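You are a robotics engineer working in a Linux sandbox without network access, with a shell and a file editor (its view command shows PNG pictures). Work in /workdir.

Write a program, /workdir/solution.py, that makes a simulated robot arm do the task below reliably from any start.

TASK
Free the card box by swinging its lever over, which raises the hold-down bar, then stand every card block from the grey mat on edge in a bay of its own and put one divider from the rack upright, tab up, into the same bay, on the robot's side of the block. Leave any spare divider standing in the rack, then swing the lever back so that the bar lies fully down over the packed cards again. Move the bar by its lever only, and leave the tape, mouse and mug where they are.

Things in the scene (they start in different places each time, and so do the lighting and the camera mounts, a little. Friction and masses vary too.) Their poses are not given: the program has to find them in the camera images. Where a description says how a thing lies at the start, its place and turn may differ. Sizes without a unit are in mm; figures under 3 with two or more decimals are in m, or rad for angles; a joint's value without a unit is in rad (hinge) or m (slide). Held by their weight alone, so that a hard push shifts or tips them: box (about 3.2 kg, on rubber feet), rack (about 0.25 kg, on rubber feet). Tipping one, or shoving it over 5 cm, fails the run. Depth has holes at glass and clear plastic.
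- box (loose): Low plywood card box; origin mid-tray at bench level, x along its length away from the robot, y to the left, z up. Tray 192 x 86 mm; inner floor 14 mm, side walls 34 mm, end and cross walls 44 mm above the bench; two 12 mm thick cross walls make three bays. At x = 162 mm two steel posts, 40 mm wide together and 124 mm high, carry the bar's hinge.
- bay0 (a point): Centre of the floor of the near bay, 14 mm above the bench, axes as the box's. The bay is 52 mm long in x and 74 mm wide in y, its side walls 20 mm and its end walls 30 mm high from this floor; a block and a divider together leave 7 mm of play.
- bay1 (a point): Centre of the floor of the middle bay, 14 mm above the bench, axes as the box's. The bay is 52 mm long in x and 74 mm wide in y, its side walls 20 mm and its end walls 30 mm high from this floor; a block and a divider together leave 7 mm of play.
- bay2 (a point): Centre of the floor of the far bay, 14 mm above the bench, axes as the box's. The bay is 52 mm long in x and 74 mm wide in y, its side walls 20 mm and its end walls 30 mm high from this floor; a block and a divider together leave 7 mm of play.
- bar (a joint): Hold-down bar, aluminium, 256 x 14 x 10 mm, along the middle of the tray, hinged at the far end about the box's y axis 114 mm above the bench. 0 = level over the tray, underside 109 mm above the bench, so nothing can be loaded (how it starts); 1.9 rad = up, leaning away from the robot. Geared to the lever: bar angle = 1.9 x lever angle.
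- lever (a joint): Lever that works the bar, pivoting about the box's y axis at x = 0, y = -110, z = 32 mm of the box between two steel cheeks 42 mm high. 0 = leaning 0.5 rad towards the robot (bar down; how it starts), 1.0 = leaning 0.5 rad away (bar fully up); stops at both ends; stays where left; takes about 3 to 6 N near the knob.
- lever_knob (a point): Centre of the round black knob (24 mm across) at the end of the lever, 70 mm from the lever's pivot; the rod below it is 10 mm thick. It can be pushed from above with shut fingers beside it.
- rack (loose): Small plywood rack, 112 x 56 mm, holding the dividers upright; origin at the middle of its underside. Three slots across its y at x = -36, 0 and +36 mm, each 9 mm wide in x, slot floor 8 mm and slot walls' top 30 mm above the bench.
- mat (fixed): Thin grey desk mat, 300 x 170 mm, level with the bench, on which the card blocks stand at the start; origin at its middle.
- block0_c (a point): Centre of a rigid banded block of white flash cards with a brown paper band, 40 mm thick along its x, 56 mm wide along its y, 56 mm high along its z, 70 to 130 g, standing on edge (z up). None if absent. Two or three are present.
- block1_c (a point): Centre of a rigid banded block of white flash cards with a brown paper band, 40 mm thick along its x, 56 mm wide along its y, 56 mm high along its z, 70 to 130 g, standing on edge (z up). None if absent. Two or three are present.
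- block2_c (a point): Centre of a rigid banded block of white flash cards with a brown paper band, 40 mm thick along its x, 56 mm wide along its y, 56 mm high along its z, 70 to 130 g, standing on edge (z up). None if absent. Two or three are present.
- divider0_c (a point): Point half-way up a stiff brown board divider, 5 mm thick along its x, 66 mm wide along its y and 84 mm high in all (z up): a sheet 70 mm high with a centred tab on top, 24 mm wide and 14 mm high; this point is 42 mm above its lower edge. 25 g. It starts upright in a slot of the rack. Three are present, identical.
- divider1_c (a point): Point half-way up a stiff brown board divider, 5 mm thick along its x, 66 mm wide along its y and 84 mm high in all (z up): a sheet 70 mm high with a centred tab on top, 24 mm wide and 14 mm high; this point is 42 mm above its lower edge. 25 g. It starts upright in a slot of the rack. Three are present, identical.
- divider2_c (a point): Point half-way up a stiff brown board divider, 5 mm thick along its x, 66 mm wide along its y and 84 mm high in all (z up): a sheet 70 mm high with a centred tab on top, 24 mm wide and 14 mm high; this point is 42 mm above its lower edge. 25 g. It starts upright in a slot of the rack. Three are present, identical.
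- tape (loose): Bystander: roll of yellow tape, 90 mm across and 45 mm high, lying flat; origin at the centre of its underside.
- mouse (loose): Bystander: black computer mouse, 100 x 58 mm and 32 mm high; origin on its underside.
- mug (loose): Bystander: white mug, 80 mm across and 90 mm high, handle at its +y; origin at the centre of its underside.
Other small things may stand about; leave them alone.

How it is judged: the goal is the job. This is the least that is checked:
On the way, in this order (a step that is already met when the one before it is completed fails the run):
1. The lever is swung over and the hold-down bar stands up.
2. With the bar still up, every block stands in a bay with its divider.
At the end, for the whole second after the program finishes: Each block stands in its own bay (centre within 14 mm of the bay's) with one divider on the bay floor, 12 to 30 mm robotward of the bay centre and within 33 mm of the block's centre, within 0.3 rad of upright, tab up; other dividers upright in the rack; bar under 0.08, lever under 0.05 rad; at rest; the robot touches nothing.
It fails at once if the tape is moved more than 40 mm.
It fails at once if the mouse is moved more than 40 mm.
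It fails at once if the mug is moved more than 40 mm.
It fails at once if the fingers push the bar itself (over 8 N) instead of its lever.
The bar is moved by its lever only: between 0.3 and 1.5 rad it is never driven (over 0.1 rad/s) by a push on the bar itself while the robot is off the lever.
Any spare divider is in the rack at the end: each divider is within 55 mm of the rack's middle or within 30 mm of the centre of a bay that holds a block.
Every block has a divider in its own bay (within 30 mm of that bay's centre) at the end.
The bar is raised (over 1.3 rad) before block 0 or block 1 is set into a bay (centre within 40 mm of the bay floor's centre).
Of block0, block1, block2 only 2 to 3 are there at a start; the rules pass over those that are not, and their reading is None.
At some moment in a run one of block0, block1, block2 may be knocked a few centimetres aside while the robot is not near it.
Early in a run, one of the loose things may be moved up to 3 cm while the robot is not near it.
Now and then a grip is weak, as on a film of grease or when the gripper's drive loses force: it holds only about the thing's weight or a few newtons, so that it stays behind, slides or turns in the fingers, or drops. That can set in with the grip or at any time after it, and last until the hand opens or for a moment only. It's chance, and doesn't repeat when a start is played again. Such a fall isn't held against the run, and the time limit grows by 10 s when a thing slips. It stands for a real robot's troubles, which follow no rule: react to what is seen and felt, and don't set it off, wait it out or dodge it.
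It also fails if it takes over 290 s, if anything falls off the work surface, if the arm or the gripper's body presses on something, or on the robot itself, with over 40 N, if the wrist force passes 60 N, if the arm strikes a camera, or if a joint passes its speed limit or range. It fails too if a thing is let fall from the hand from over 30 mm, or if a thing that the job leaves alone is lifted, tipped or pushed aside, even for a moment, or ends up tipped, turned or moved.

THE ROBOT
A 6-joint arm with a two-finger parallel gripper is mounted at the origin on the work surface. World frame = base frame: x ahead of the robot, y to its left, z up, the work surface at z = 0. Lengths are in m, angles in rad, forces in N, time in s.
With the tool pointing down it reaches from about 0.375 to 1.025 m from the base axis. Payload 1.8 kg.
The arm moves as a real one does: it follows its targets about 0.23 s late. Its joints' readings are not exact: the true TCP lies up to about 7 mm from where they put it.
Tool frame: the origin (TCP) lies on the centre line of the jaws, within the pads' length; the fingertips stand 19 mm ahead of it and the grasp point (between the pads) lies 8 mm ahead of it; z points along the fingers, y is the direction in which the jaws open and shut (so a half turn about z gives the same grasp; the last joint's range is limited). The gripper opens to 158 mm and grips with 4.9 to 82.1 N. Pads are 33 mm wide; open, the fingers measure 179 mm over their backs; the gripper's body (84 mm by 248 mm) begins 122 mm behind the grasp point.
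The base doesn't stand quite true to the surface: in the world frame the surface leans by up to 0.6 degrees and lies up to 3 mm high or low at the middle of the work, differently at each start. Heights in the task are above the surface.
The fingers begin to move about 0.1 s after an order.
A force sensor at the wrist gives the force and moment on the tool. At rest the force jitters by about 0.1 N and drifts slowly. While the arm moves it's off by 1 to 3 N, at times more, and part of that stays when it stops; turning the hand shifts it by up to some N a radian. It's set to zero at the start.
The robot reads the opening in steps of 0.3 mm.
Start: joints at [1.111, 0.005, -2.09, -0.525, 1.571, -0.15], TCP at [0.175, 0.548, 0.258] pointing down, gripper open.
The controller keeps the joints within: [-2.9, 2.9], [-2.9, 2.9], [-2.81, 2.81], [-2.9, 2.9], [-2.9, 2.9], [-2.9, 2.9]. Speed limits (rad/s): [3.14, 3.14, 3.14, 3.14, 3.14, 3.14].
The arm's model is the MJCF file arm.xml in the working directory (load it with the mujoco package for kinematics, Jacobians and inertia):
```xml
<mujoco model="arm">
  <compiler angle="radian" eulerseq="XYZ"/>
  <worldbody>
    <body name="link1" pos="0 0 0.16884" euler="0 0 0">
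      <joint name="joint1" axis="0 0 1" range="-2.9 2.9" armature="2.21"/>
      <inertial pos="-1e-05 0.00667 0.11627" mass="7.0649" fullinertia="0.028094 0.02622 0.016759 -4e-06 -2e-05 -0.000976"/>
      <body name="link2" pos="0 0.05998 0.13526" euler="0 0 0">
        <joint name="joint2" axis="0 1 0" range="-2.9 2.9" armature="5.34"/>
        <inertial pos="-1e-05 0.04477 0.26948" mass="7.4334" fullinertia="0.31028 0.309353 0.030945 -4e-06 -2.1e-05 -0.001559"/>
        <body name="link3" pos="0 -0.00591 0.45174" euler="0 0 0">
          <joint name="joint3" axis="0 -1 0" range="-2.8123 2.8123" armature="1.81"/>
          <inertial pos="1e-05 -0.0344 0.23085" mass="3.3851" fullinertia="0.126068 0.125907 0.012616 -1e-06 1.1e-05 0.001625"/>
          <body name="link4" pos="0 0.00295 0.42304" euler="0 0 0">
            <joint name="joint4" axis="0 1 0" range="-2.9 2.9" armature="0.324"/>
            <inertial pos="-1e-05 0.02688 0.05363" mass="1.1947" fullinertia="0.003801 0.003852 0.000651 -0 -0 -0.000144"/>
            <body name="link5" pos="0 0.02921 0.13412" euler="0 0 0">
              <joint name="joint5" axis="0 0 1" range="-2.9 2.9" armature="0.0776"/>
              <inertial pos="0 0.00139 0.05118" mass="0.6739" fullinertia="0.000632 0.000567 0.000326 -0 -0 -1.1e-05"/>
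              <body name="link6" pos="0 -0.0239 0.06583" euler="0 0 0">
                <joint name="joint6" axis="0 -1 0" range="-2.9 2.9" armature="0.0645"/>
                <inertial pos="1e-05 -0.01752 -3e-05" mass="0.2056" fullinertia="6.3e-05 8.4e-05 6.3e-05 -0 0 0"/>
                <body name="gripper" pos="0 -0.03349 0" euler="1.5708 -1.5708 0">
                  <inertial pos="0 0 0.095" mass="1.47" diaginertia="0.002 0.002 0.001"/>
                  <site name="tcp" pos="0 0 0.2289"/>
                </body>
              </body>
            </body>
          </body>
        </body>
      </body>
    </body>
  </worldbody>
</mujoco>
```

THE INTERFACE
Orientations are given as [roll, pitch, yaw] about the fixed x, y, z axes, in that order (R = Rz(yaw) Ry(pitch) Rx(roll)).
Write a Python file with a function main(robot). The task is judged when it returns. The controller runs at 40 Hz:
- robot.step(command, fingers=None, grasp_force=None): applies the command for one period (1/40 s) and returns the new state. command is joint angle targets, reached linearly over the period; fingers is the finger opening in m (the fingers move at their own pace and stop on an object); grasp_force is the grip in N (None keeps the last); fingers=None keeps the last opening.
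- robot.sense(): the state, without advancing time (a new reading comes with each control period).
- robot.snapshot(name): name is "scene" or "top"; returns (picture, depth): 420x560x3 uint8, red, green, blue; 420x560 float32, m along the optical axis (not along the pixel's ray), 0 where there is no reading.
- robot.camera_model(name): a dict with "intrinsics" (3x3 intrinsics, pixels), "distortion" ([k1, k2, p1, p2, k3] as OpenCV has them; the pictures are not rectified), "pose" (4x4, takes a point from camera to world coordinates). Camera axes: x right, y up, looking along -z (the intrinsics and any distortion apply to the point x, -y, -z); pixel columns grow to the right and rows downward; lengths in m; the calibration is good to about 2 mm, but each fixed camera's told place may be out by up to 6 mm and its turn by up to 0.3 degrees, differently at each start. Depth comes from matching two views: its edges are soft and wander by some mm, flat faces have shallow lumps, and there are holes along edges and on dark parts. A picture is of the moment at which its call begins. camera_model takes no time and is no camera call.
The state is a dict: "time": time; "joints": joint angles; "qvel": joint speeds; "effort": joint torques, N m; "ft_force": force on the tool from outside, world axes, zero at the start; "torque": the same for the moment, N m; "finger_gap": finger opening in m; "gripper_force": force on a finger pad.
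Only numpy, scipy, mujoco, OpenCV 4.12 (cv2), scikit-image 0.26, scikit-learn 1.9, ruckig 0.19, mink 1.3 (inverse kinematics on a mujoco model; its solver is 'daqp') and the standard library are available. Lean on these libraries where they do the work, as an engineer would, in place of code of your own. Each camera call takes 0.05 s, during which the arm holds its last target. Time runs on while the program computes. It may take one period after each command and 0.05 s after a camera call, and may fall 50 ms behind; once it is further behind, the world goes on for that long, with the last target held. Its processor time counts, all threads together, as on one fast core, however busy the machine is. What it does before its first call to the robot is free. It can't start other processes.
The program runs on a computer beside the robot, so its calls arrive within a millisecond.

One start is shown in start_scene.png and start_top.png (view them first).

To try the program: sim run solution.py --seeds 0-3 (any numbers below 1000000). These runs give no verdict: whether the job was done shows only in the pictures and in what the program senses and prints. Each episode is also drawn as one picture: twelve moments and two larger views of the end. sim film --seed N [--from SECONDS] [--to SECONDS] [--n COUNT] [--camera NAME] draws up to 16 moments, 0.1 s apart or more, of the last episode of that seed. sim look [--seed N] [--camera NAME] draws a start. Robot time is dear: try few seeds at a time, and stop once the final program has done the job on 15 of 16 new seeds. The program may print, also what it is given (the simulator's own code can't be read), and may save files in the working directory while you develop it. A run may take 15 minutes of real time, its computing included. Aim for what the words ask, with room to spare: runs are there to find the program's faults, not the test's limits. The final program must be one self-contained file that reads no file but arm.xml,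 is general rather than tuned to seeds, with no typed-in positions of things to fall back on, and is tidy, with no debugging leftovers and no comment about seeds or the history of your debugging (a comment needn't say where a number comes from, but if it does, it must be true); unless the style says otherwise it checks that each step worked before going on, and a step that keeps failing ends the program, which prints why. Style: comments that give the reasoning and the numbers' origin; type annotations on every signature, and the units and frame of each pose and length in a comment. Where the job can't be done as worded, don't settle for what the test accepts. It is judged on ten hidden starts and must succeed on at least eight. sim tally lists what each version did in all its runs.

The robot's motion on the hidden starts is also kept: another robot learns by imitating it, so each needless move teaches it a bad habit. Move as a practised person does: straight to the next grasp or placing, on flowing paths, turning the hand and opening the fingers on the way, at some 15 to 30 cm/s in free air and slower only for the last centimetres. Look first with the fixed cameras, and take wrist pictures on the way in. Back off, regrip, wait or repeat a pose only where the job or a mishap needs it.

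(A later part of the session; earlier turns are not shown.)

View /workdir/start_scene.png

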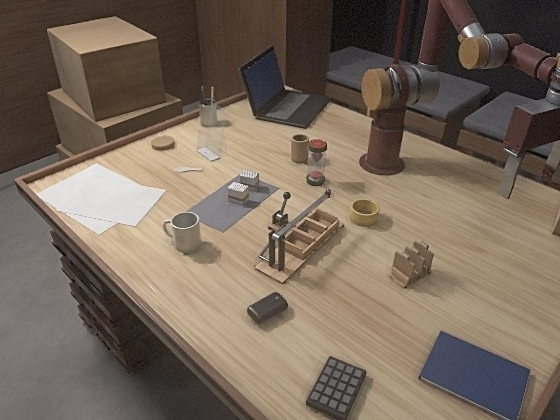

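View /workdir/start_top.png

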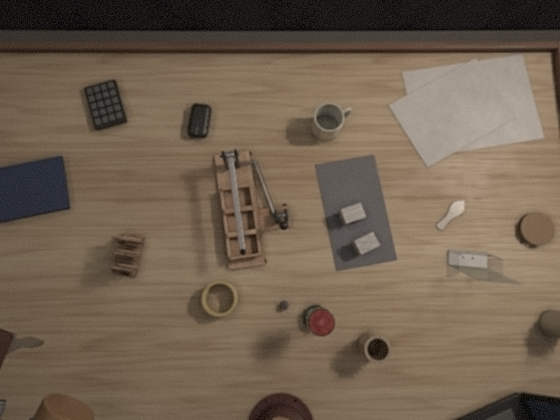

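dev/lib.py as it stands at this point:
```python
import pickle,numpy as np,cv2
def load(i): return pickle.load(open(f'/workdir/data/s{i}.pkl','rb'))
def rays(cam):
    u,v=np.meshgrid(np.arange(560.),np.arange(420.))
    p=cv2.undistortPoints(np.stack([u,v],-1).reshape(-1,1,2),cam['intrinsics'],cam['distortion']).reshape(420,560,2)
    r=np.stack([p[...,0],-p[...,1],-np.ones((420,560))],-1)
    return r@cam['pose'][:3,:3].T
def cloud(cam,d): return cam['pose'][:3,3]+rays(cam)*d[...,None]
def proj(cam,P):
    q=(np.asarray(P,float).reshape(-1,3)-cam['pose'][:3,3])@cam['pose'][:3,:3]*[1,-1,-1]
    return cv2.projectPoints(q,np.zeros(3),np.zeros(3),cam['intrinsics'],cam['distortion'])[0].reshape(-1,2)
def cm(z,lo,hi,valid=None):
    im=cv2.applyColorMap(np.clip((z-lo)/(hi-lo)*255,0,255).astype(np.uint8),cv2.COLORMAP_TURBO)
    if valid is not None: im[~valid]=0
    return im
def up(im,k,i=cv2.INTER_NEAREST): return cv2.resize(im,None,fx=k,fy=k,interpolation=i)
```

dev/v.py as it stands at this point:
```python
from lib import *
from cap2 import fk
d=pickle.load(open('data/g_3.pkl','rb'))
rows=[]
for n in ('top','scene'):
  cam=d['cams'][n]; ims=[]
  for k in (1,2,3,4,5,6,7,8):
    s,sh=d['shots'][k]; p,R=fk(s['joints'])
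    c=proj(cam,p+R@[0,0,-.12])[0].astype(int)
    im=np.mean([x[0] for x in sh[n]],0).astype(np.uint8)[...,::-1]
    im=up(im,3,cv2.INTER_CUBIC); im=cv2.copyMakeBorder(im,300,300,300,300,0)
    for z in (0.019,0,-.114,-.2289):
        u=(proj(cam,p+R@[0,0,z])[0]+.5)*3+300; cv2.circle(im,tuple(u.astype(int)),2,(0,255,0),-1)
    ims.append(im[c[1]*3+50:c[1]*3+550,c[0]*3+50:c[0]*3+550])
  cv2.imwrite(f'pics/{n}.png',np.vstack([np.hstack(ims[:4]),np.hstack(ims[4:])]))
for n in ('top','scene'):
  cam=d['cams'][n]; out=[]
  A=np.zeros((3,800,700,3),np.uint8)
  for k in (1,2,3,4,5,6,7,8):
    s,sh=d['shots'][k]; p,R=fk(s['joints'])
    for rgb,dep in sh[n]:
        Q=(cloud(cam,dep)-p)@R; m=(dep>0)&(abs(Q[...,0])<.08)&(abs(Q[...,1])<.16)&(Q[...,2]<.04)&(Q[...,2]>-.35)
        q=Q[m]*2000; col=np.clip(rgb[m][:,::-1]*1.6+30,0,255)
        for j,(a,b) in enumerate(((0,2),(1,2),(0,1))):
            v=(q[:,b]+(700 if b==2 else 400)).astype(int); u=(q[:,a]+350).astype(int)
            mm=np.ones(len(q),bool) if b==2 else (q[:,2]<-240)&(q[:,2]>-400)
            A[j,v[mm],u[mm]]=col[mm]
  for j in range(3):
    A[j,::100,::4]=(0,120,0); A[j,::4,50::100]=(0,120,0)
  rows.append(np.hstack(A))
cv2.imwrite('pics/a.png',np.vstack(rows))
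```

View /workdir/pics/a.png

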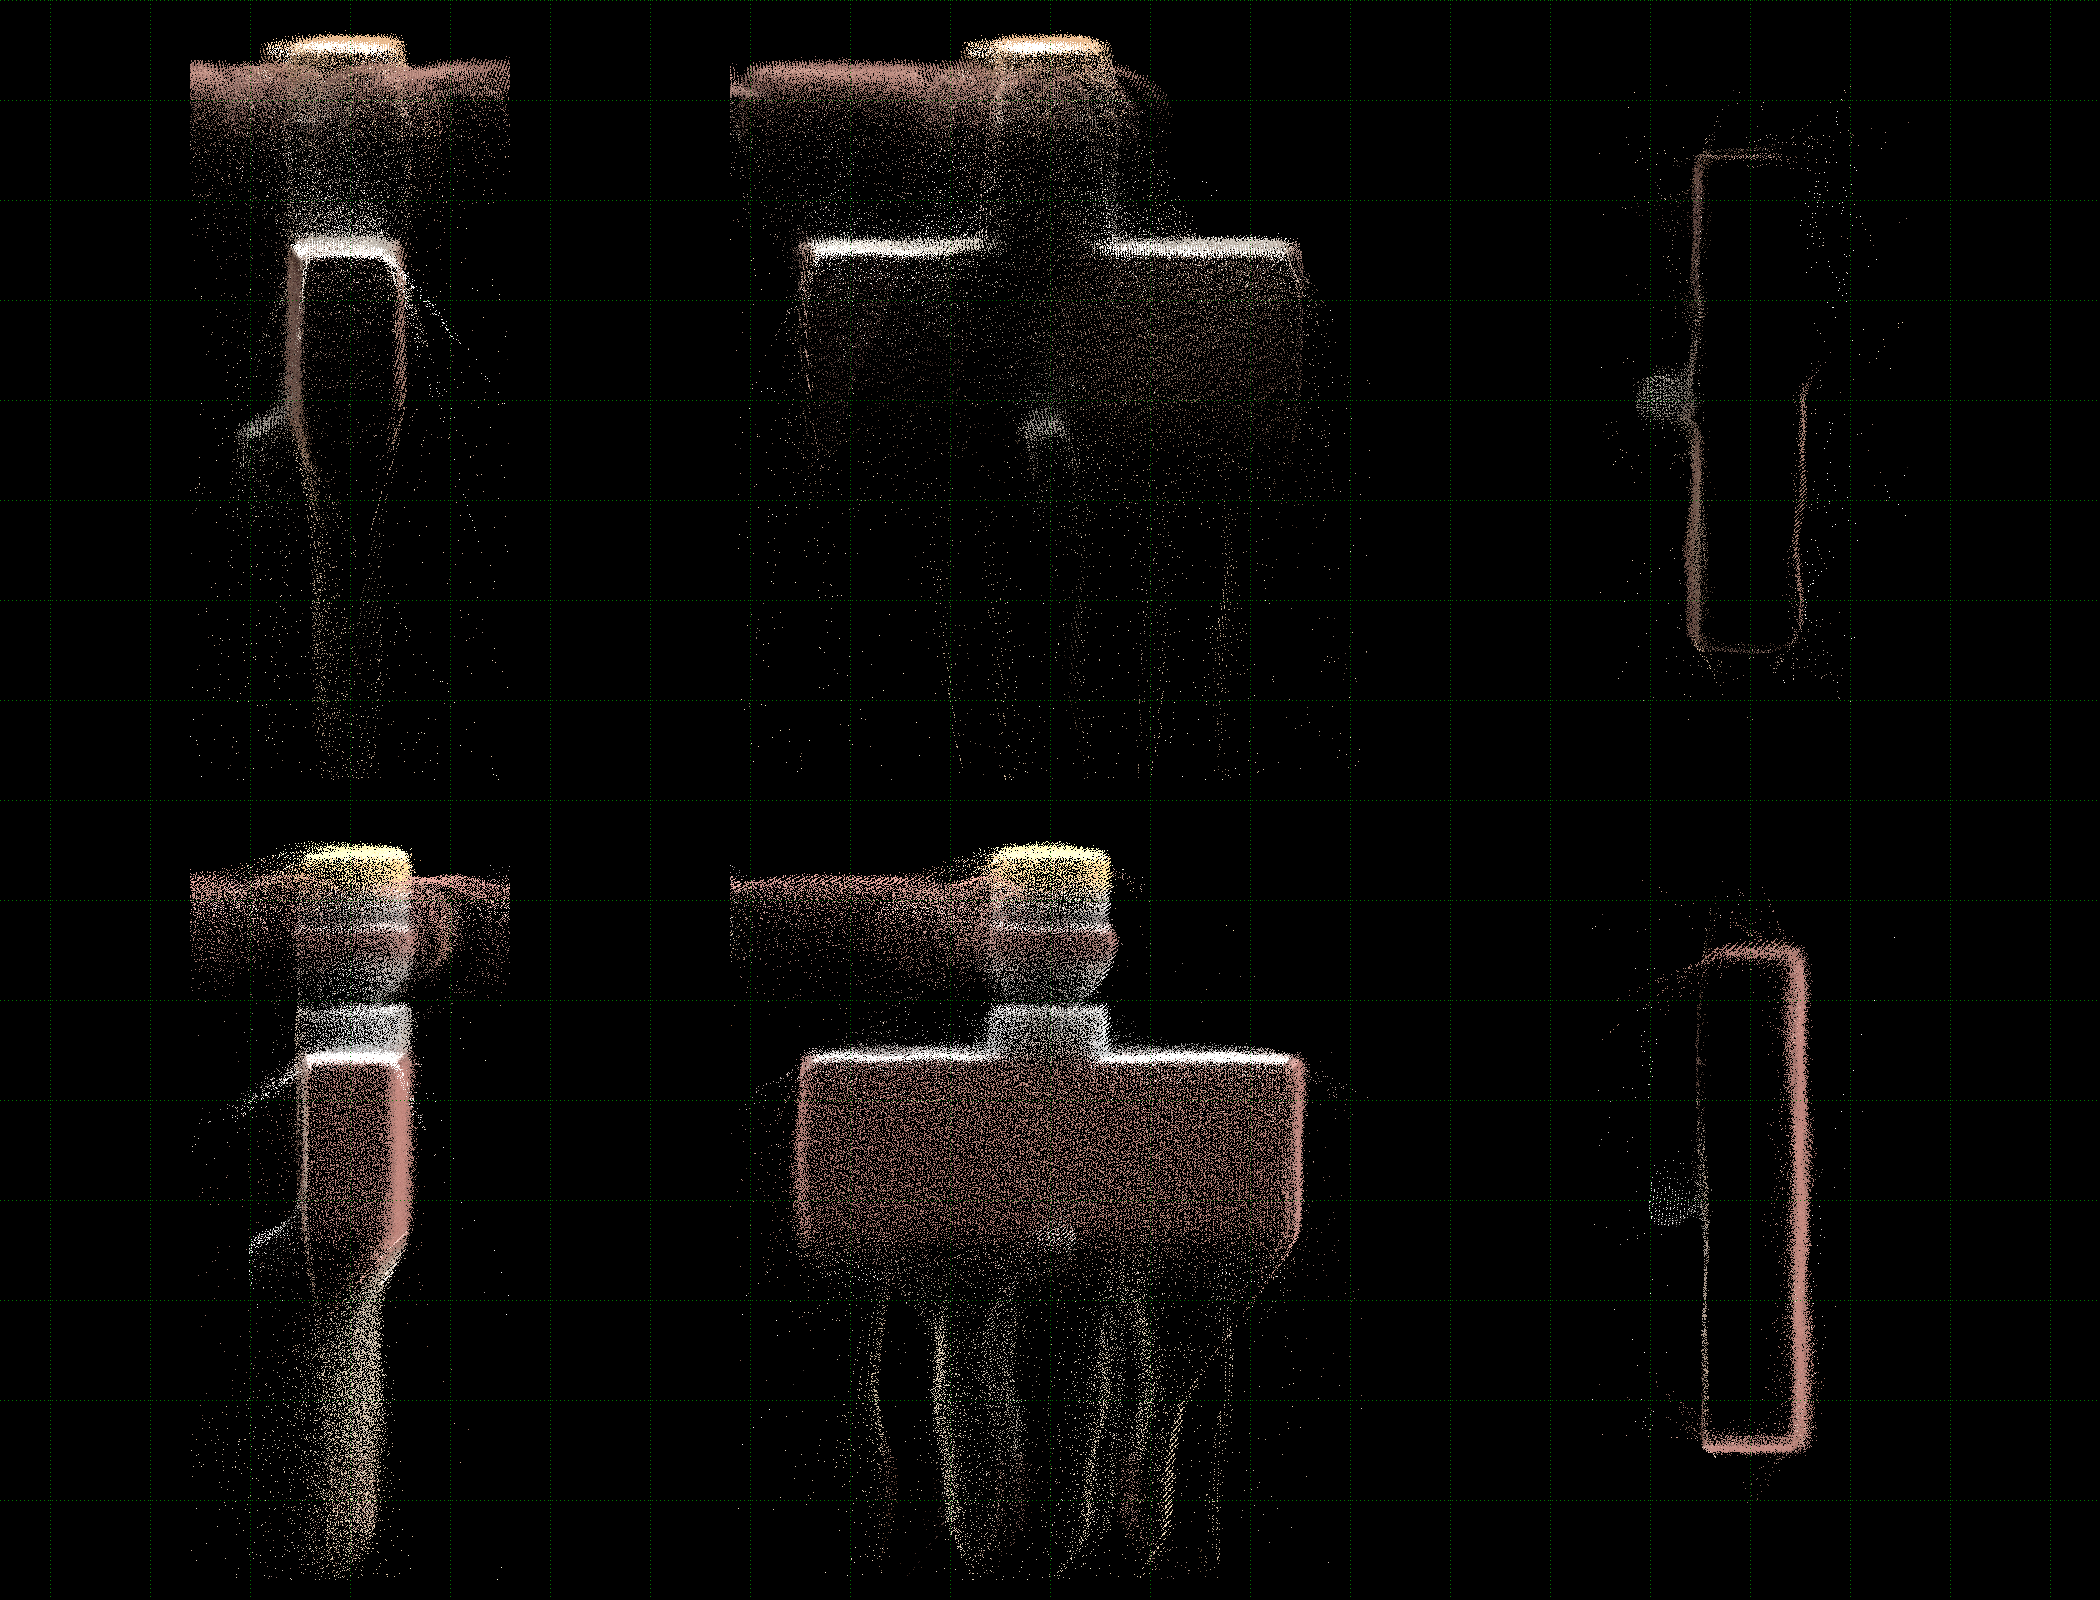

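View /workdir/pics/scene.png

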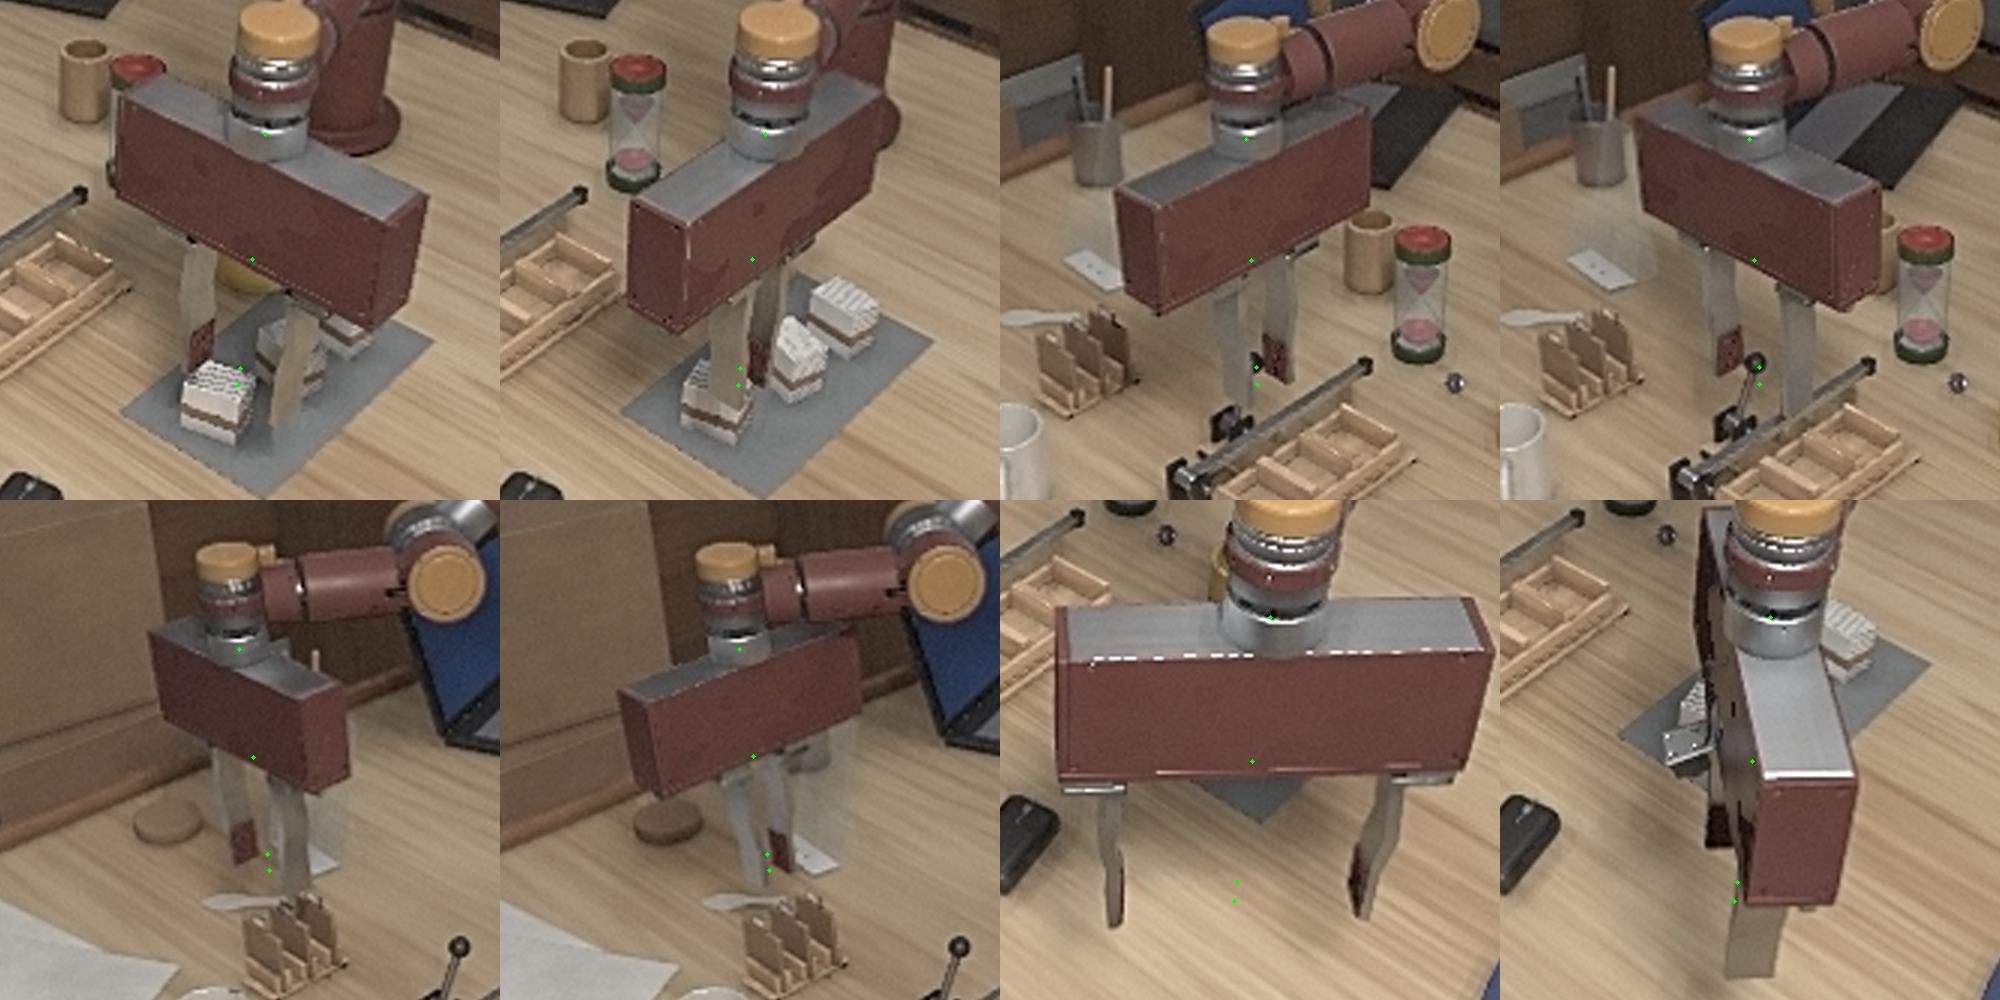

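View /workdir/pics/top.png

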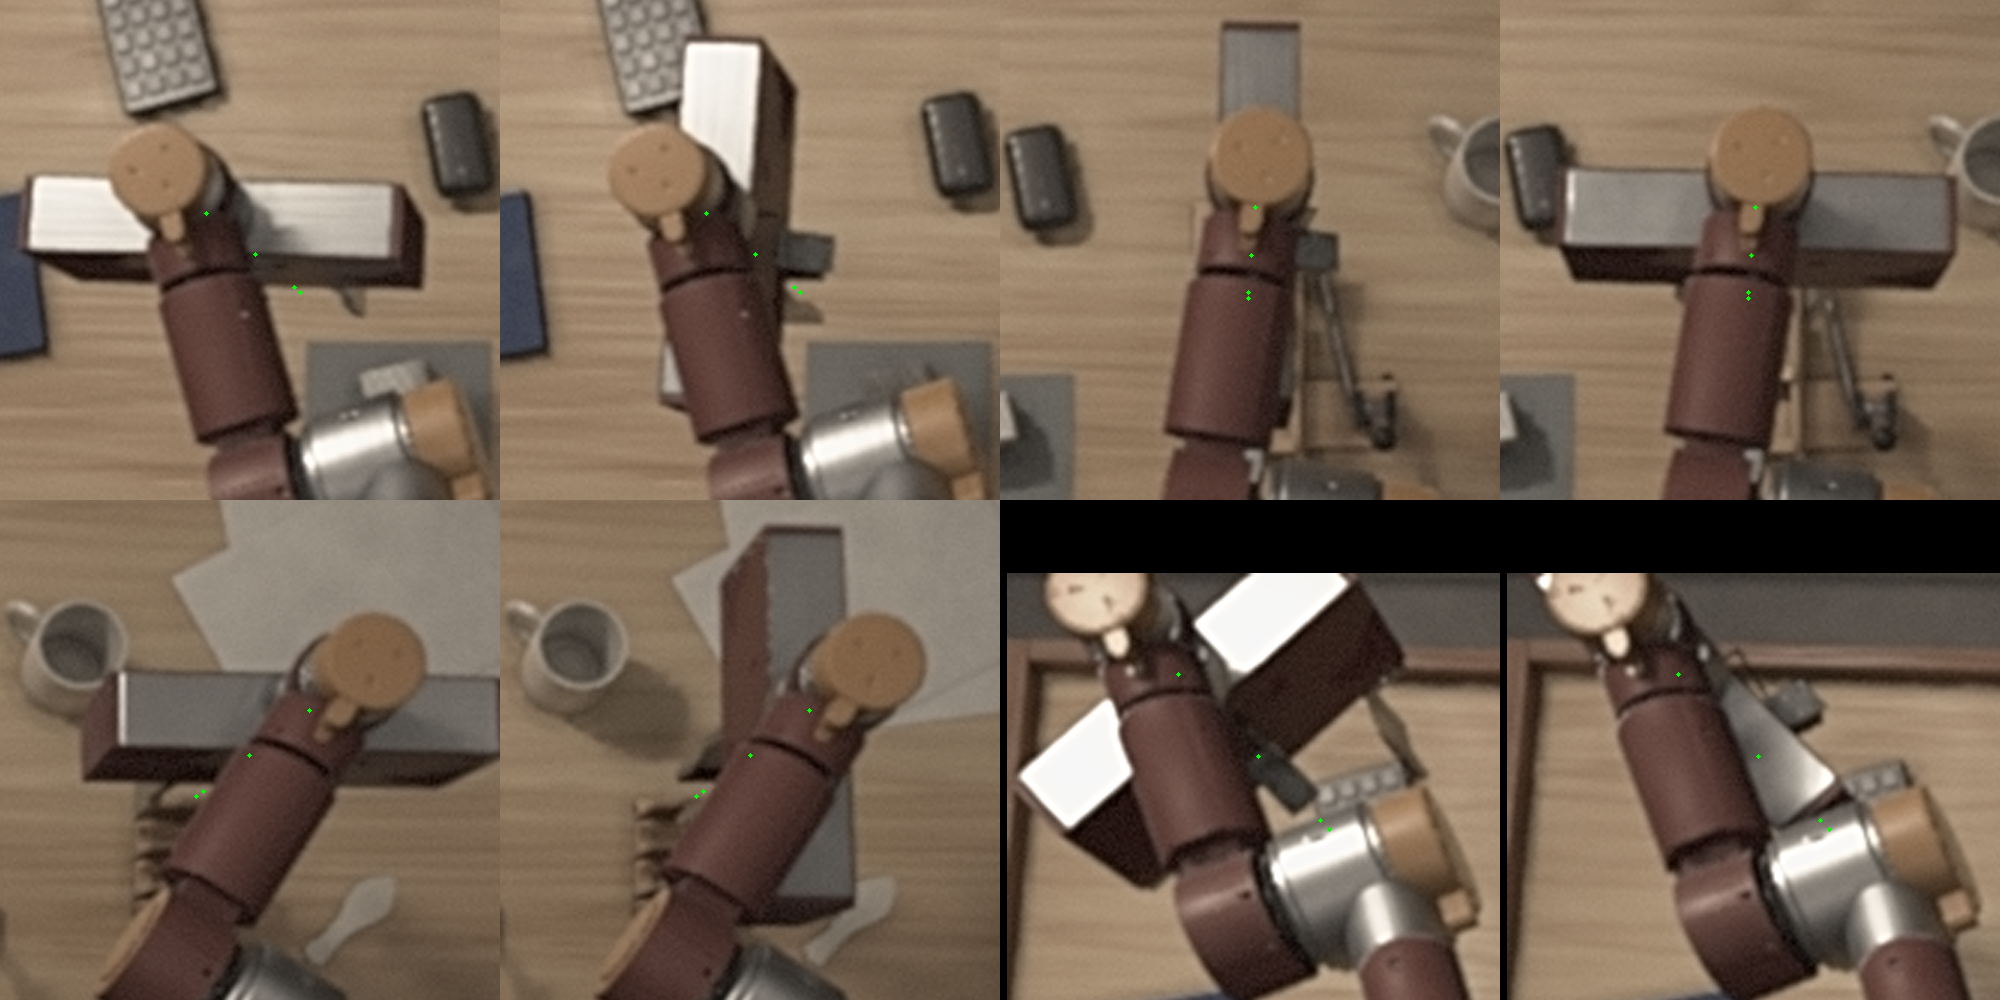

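```bash
cd /workdir; cat >> dev/lib.py <<'E'
from scipy.spatial.transform import Rotation as Rot
def level(cam,dep):
    P=cloud(cam,dep)[::3,::3].reshape(-1,3); P=P[(dep[::3,::3].ravel()>0)&(P[:,0]>.2)&(P[:,0]<1.)&(abs(P[:,1])<.6)&(abs(P[:,2])<.03)]
    A=np.c_[P[:,0]-.6,P[:,1],np.ones(len(P))]; m=np.ones(len(P),bool)
    for t in (.01,.006,.005,.005):
        c=np.linalg.lstsq(A[m],P[m,2],rcond=None)[0]; m=abs(A@c-P[:,2])<t
    R=Rot.from_rotvec([-c[1],c[0],0]).as_matrix(); T=np.eye(4); T[:3,:3]=R; T[:3,3]=np.array([.6,0,0])-R@[.6,0,c[2]]
    return dict(cam,pose=T@cam['pose']),c
def mean_shot(L):
    D=np.array([x[1] for x in L]); return np.mean([x[0] for x in L],0).astype(np.float32), D.sum(0)/np.maximum((D>0).sum(0),1)
E
cat > dev/v.py <<'E'
from lib import *
np.set_printoptions(precision=2,suppress=True,linewidth=200)
X,Y=np.meshgrid(np.arange(.2,1.05,.002),np.arange(-.7,.6,.002),indexing='ij'); G=np.stack([X,Y,0*X],-1)
acc={'top':[],'scene':[]}
for i in range(12):
    d=load(i); o={}; ok=True
    for n in('top','scene'):
        rgb,dep=mean_shot(d[n][:3]); cam,c=level(d[n+'_cam'],dep); print(i,n,c*1e3,end=' ')
        uv=proj(cam,G).reshape(X.shape+(2,)).astype(np.float32)
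        g=np.log(cv2.remap(rgb,uv,None,cv2.INTER_LINEAR).mean(2)+5); h=cv2.remap(cloud(cam,dep)[...,2].astype(np.float32),uv,None,cv2.INTER_NEAREST,borderValue=1)
        acc[n].append(h)
        o[n]=cv2.GaussianBlur(g,(0,0),1.5)-cv2.GaussianBlur(g,(0,0),5); ok=ok&(abs(cv2.medianBlur(h,5))<.006)
    ok=cv2.erode(ok.astype(np.uint8),np.ones((13,13)))
    w=np.eye(2,3,dtype=np.float32)
    cc,w=cv2.findTransformECC(o['top']*ok,o['scene']*ok,w,cv2.MOTION_AFFINE,(3,30,1e-5),ok,1)
    print(round(cc,2),((w[:,:2]-np.eye(2))*1e3).ravel(),(w@[350,200,1]-[350,200])*2)
cv2.imwrite('pics/a.png',np.vstack([np.hstack([np.dstack([np.clip(o[n]*ok*1500+128,0,255).astype(np.uint8)]*3) for n in o]),np.hstack([cm(np.median(acc[n],0),-.003,.003) for n in o])]))
E
python dev/v.py
```

View /workdir/pics/a.png

```text
0 top [-0.67  6.76 10.12] 0 scene [-4.86  8.63 10.52] 0.89 [ 5.14  3.21  0.48 -0.14] [ 2.41 -7.2 ]
1 top [-9.62  4.02 -1.68] 1 scene [ -8.28   1.9  -10.18] 0.88 [ 8.16 -1.23  0.35  4.12] [-11.63   3.71]
2 top [-0.25  8.43  0.33] 2 scene [-2.87  6.19  1.41] 0.86 [ 8.5   1.46 -6.11  3.7 ] [-2.62  3.2 ]
3 top [ 9.19 -0.96  1.83] 3 scene [11.54 -0.18 -2.98] 0.91 [ 2.57  2.25 -2.96  0.94] [2.44 1.23]
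4 top [4.66 6.97 6.42] 4 scene [  0.84  10.99 -10.06] 
Traceback (most recent call last):
  File "/workdir/dev/v.py", line 15, in <module>
    cc,w=cv2.findTransformECC(o['top']*ok,o['scene']*ok,w,cv2.MOTION_AFFINE,(3,30,1e-5),ok,1)
         ~~~~~~~~~~~~~~~~~~~~^^^^^^^^^^^^^^^^^^^^^^^^^^^^^^^^^^^^^^^^^^^^^^^^^^^^^^^^^^^^^^^^
cv2.error: OpenCV(4.12.0) /io/opencv/modules/video/src/ecc.cpp:589: error: (-7:Iterations do not converge) The algorithm stopped before its convergence. The correlation is going to be minimized. Images may be uncorrelated or non-overlapped in function 'findTransformECC'
```

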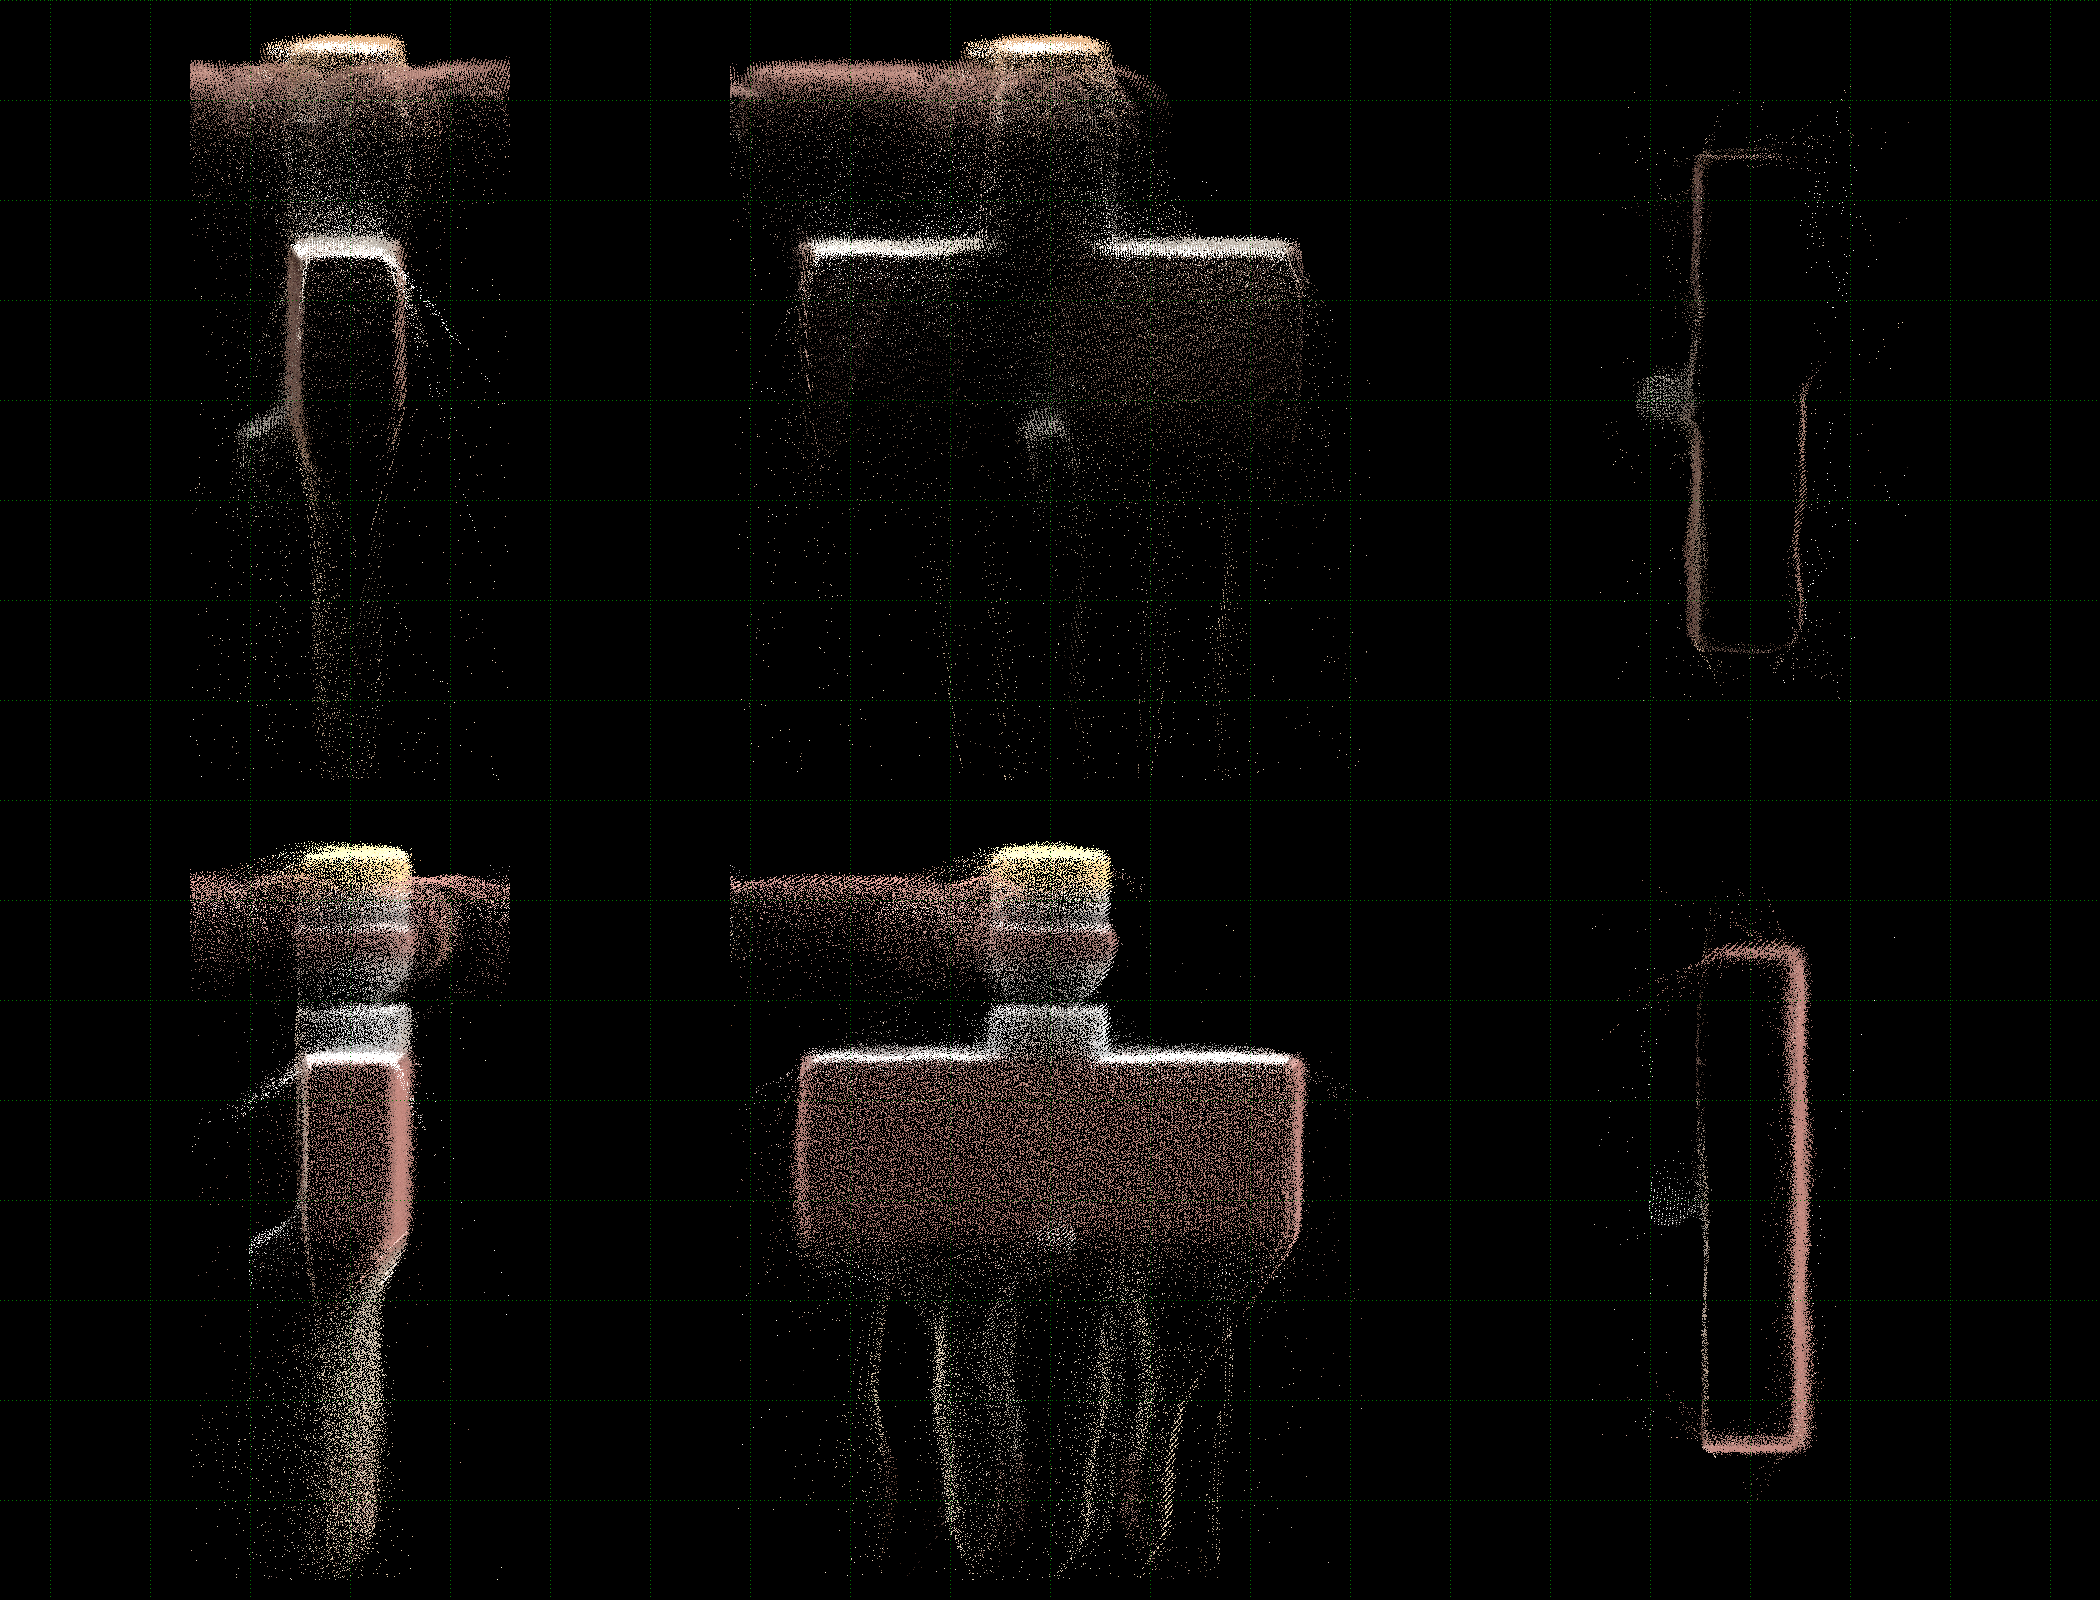

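```bash
cd /workdir; python - <<'E'
s=open('dev/v.py').read()
s=s.replace("w=np.eye(2,3,dtype=np.float32)","w=np.eye(2,3,dtype=np.float32); r=cv2.matchTemplate(o['scene']*ok,(o['top']*ok)[15:-15,15:-15],cv2.TM_CCORR); w[:,2]=np.array(cv2.minMaxLoc(r)[3])-15")
s=s.replace("findTransformECC(o['top']*ok,o['scene']*ok","findTransformECC(o['top'],o['scene']")
open('dev/v.py','w').write(s)
E
python dev/v.py
```

View /workdir/pics/a.png

```text
0 top [-0.67  6.76 10.12] 0 scene [-4.86  8.63 10.52] 0.9 [ 3.54 -0.54  0.18 -0.57] [ 2.32 -7.33]
1 top [-9.62  4.02 -1.68] 1 scene [ -8.28   1.9  -10.18] 0.89 [ 4.01 -8.69  0.11  3.67] [-11.78   3.74]
2 top [-0.25  8.43  0.33] 2 scene [-2.87  6.19  1.41] 0.87 [ 4.47 -1.36 -6.52  3.17] [-4.03  3.15]
3 top [ 9.19 -0.96  1.83] 3 scene [11.54 -0.18 -2.98] 0.91 [-1.61 -4.85 -3.25  0.58] [2.21 1.2 ]
4 top [4.66 6.97 6.42] 4 scene [  0.84  10.99 -10.06] 0.92 [ 3.65 -5.79 -1.12  3.57] [ 2.47 -9.69]
5 top [-8.07 -2.25 -3.32] 5 scene [-7.89 -1.47  7.5 ] 0.85 [-1.88  3.69 -6.83 -3.5 ] [1.   2.64]
6 top [-6.38 -3.1   6.3 ] 6 scene [-5.26  0.68  2.25] 0.85 [-0.31 -8.07 -1.01  1.48] [0.82 8.12]
7 top [7.94 7.16 0.67] 7 scene [1.08 8.01 1.21] 0.89 [ -0.03 -16.21   4.52   0.65] [ 2.56 -5.83]
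8 top [-3.59 -1.24  2.95] 8 scene [-0.33 -4.45 -0.58] 0.85 [ 0.61 -5.51 -0.69 -1.26] [1.86 4.38]
9 top [-5.68 -4.74 -1.28] 9 scene [-6.18 -0.71 -3.94] 0.86 [-0.67 -4.3  -3.17 -3.36] [ 2.64 -8.7 ]
10 top [-7.7   7.1  -1.26] 10 scene [-4.33  5.15  0.02] 0.89 [-2.42 -4.13 -2.08 -3.27] [5.72 2.03]
11 top [ 1.03 -4.97 -6.01] 11 scene [ 1.04 -5.29 -2.3 ] 0.8 [-4.16 -8.13 -1.41 -5.16] [-3.45  3.91]
```

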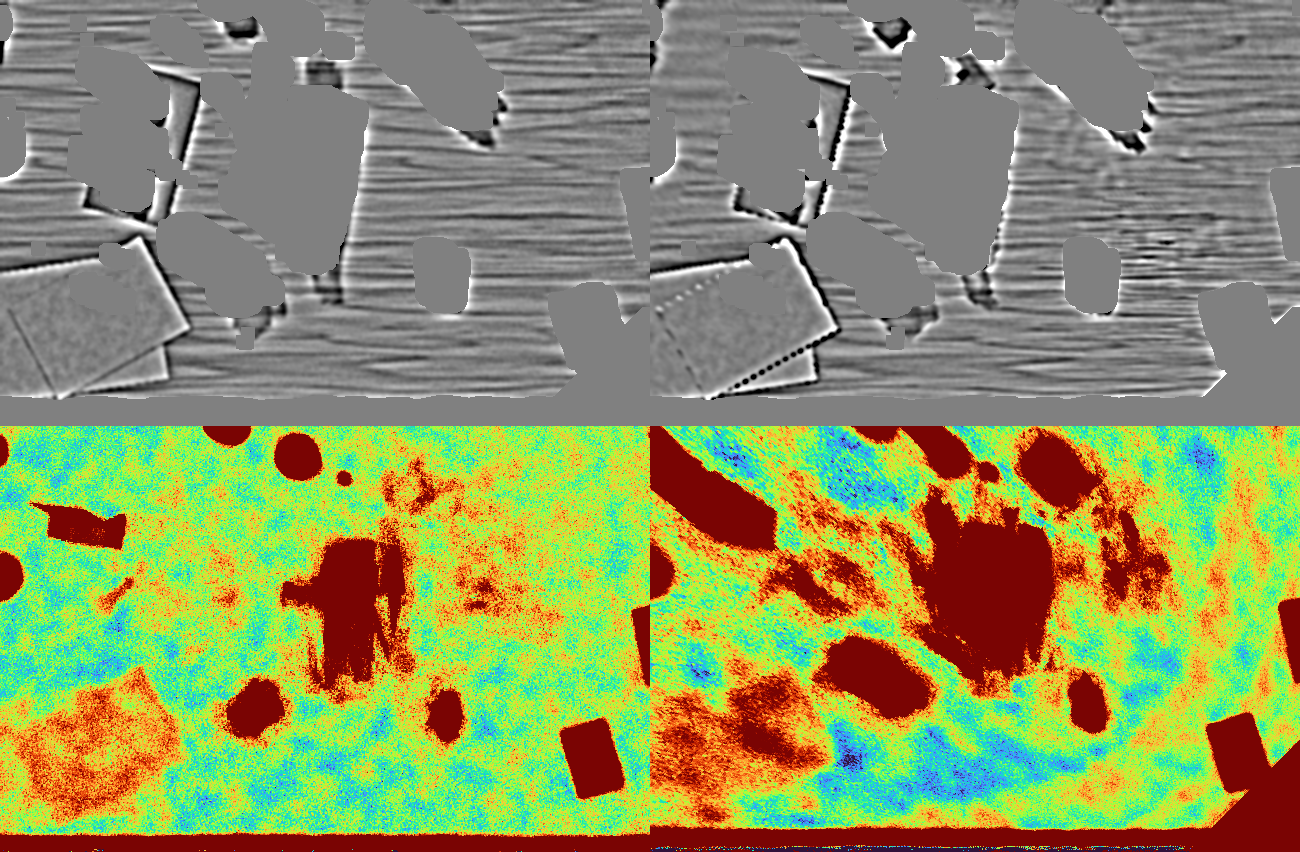

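```bash
cd /workdir; cat > dev/v.py <<'E'
from lib import *
ims=[]
for i,n,c in ((6,'scene',(362,285)),(8,'scene',(360,267)),(9,'scene',(370,285)),(2,'scene',(338,255)),(6,'top',(143,198)),(8,'top',(166,218)),(9,'top',(152,206)),(4,'top',(440,257))):
    rgb,_=mean_shot(load(i)[n]); ims.append(up(np.clip(rgb*1.25,0,255).astype(np.uint8)[c[1]-32:c[1]+32,c[0]-32:c[0]+32,::-1],7,cv2.INTER_CUBIC))
for i,n,c in ((8,'scene',(305,240)),(7,'scene',(265,215)),(8,'top',(240,210)),(7,'top',(315,198))):
    rgb,_=mean_shot(load(i)[n]); ims.append(cv2.resize(np.clip(rgb*1.25,0,255).astype(np.uint8)[c[1]-60:c[1]+60,c[0]-60:c[0]+60,::-1],(448,448),interpolation=cv2.INTER_CUBIC))
cv2.imwrite('pics/a.png',np.vstack([np.hstack(ims[k:k+4]) for k in (0,4,8)]))
E
python dev/v.py
```

View /workdir/pics/a.png

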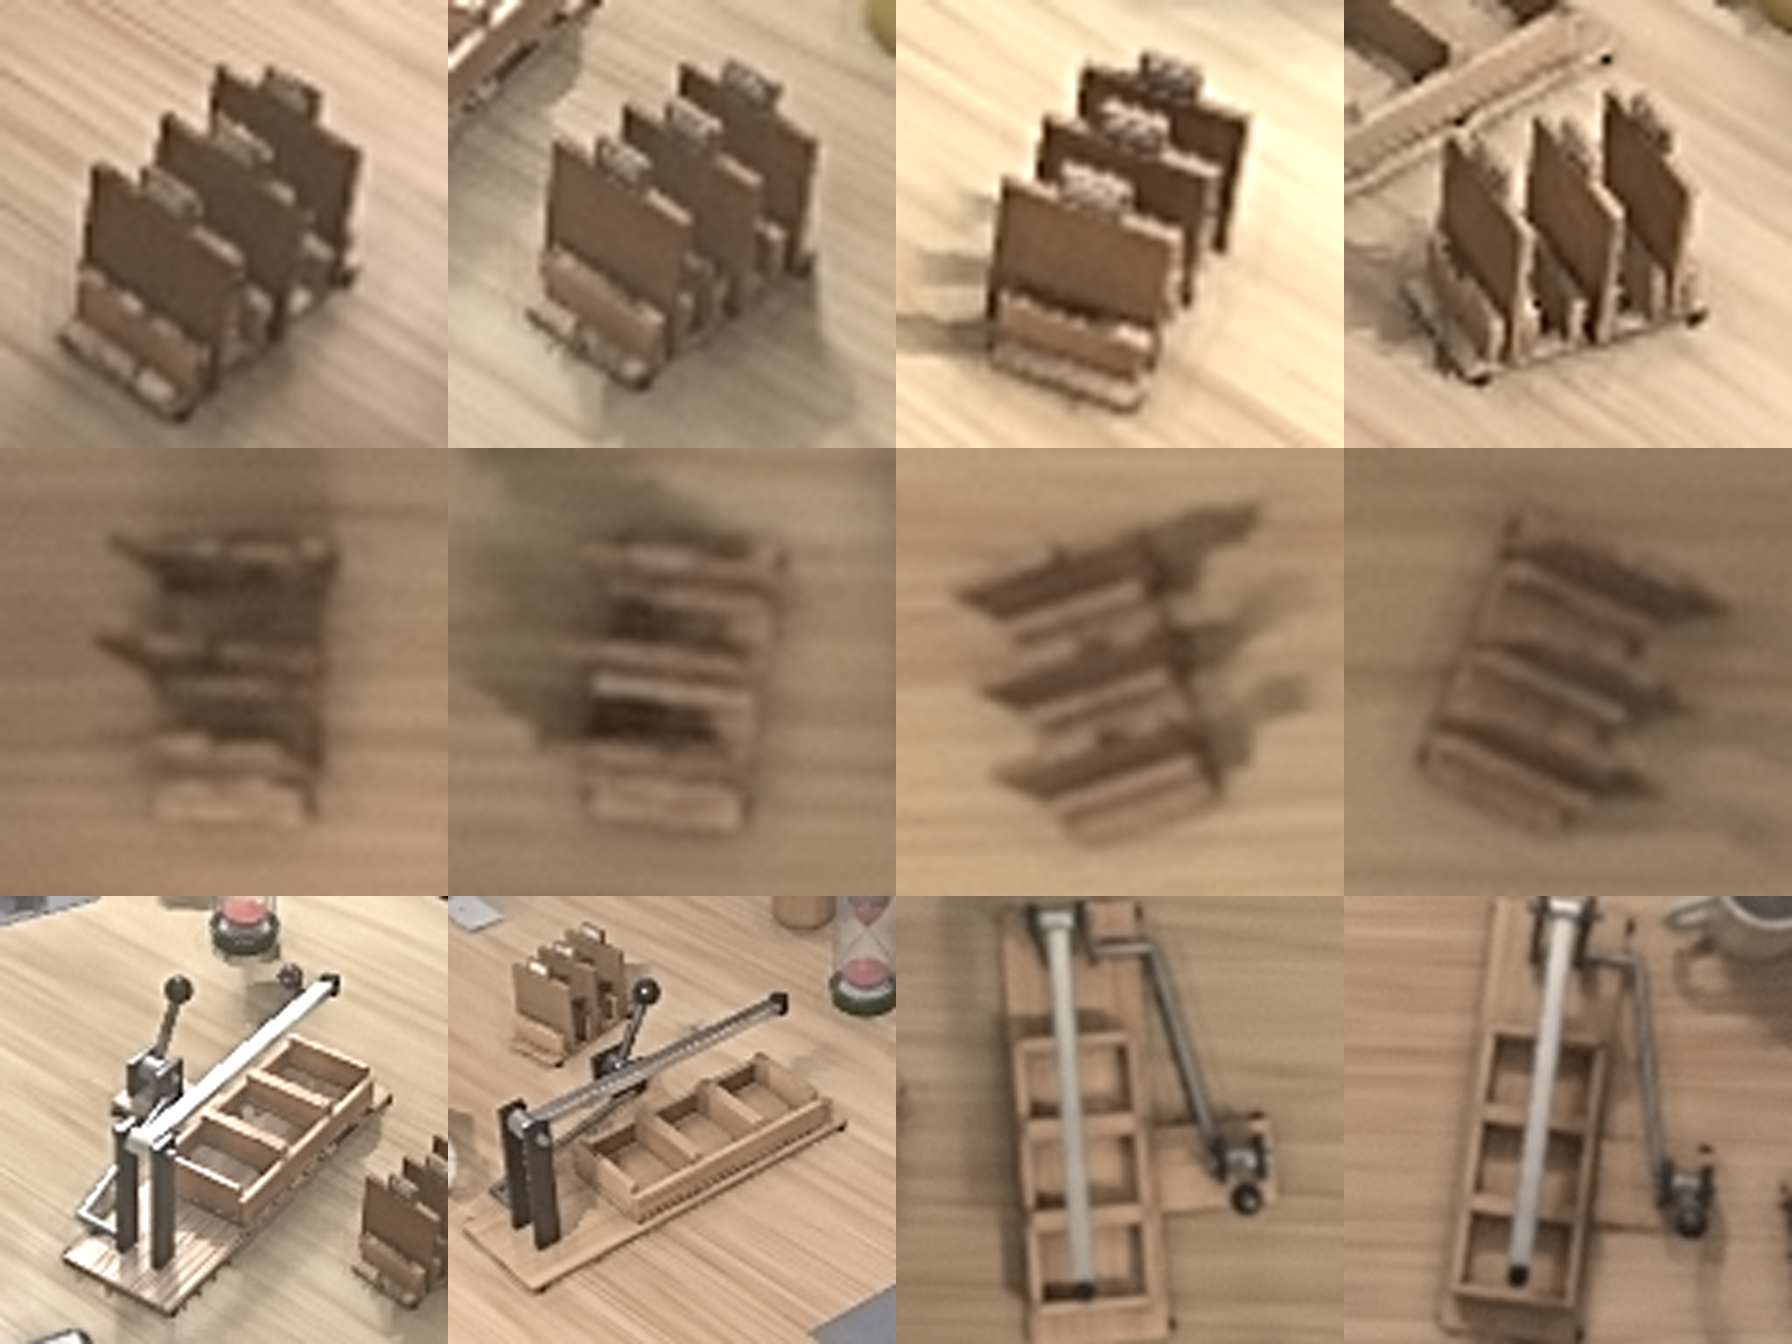

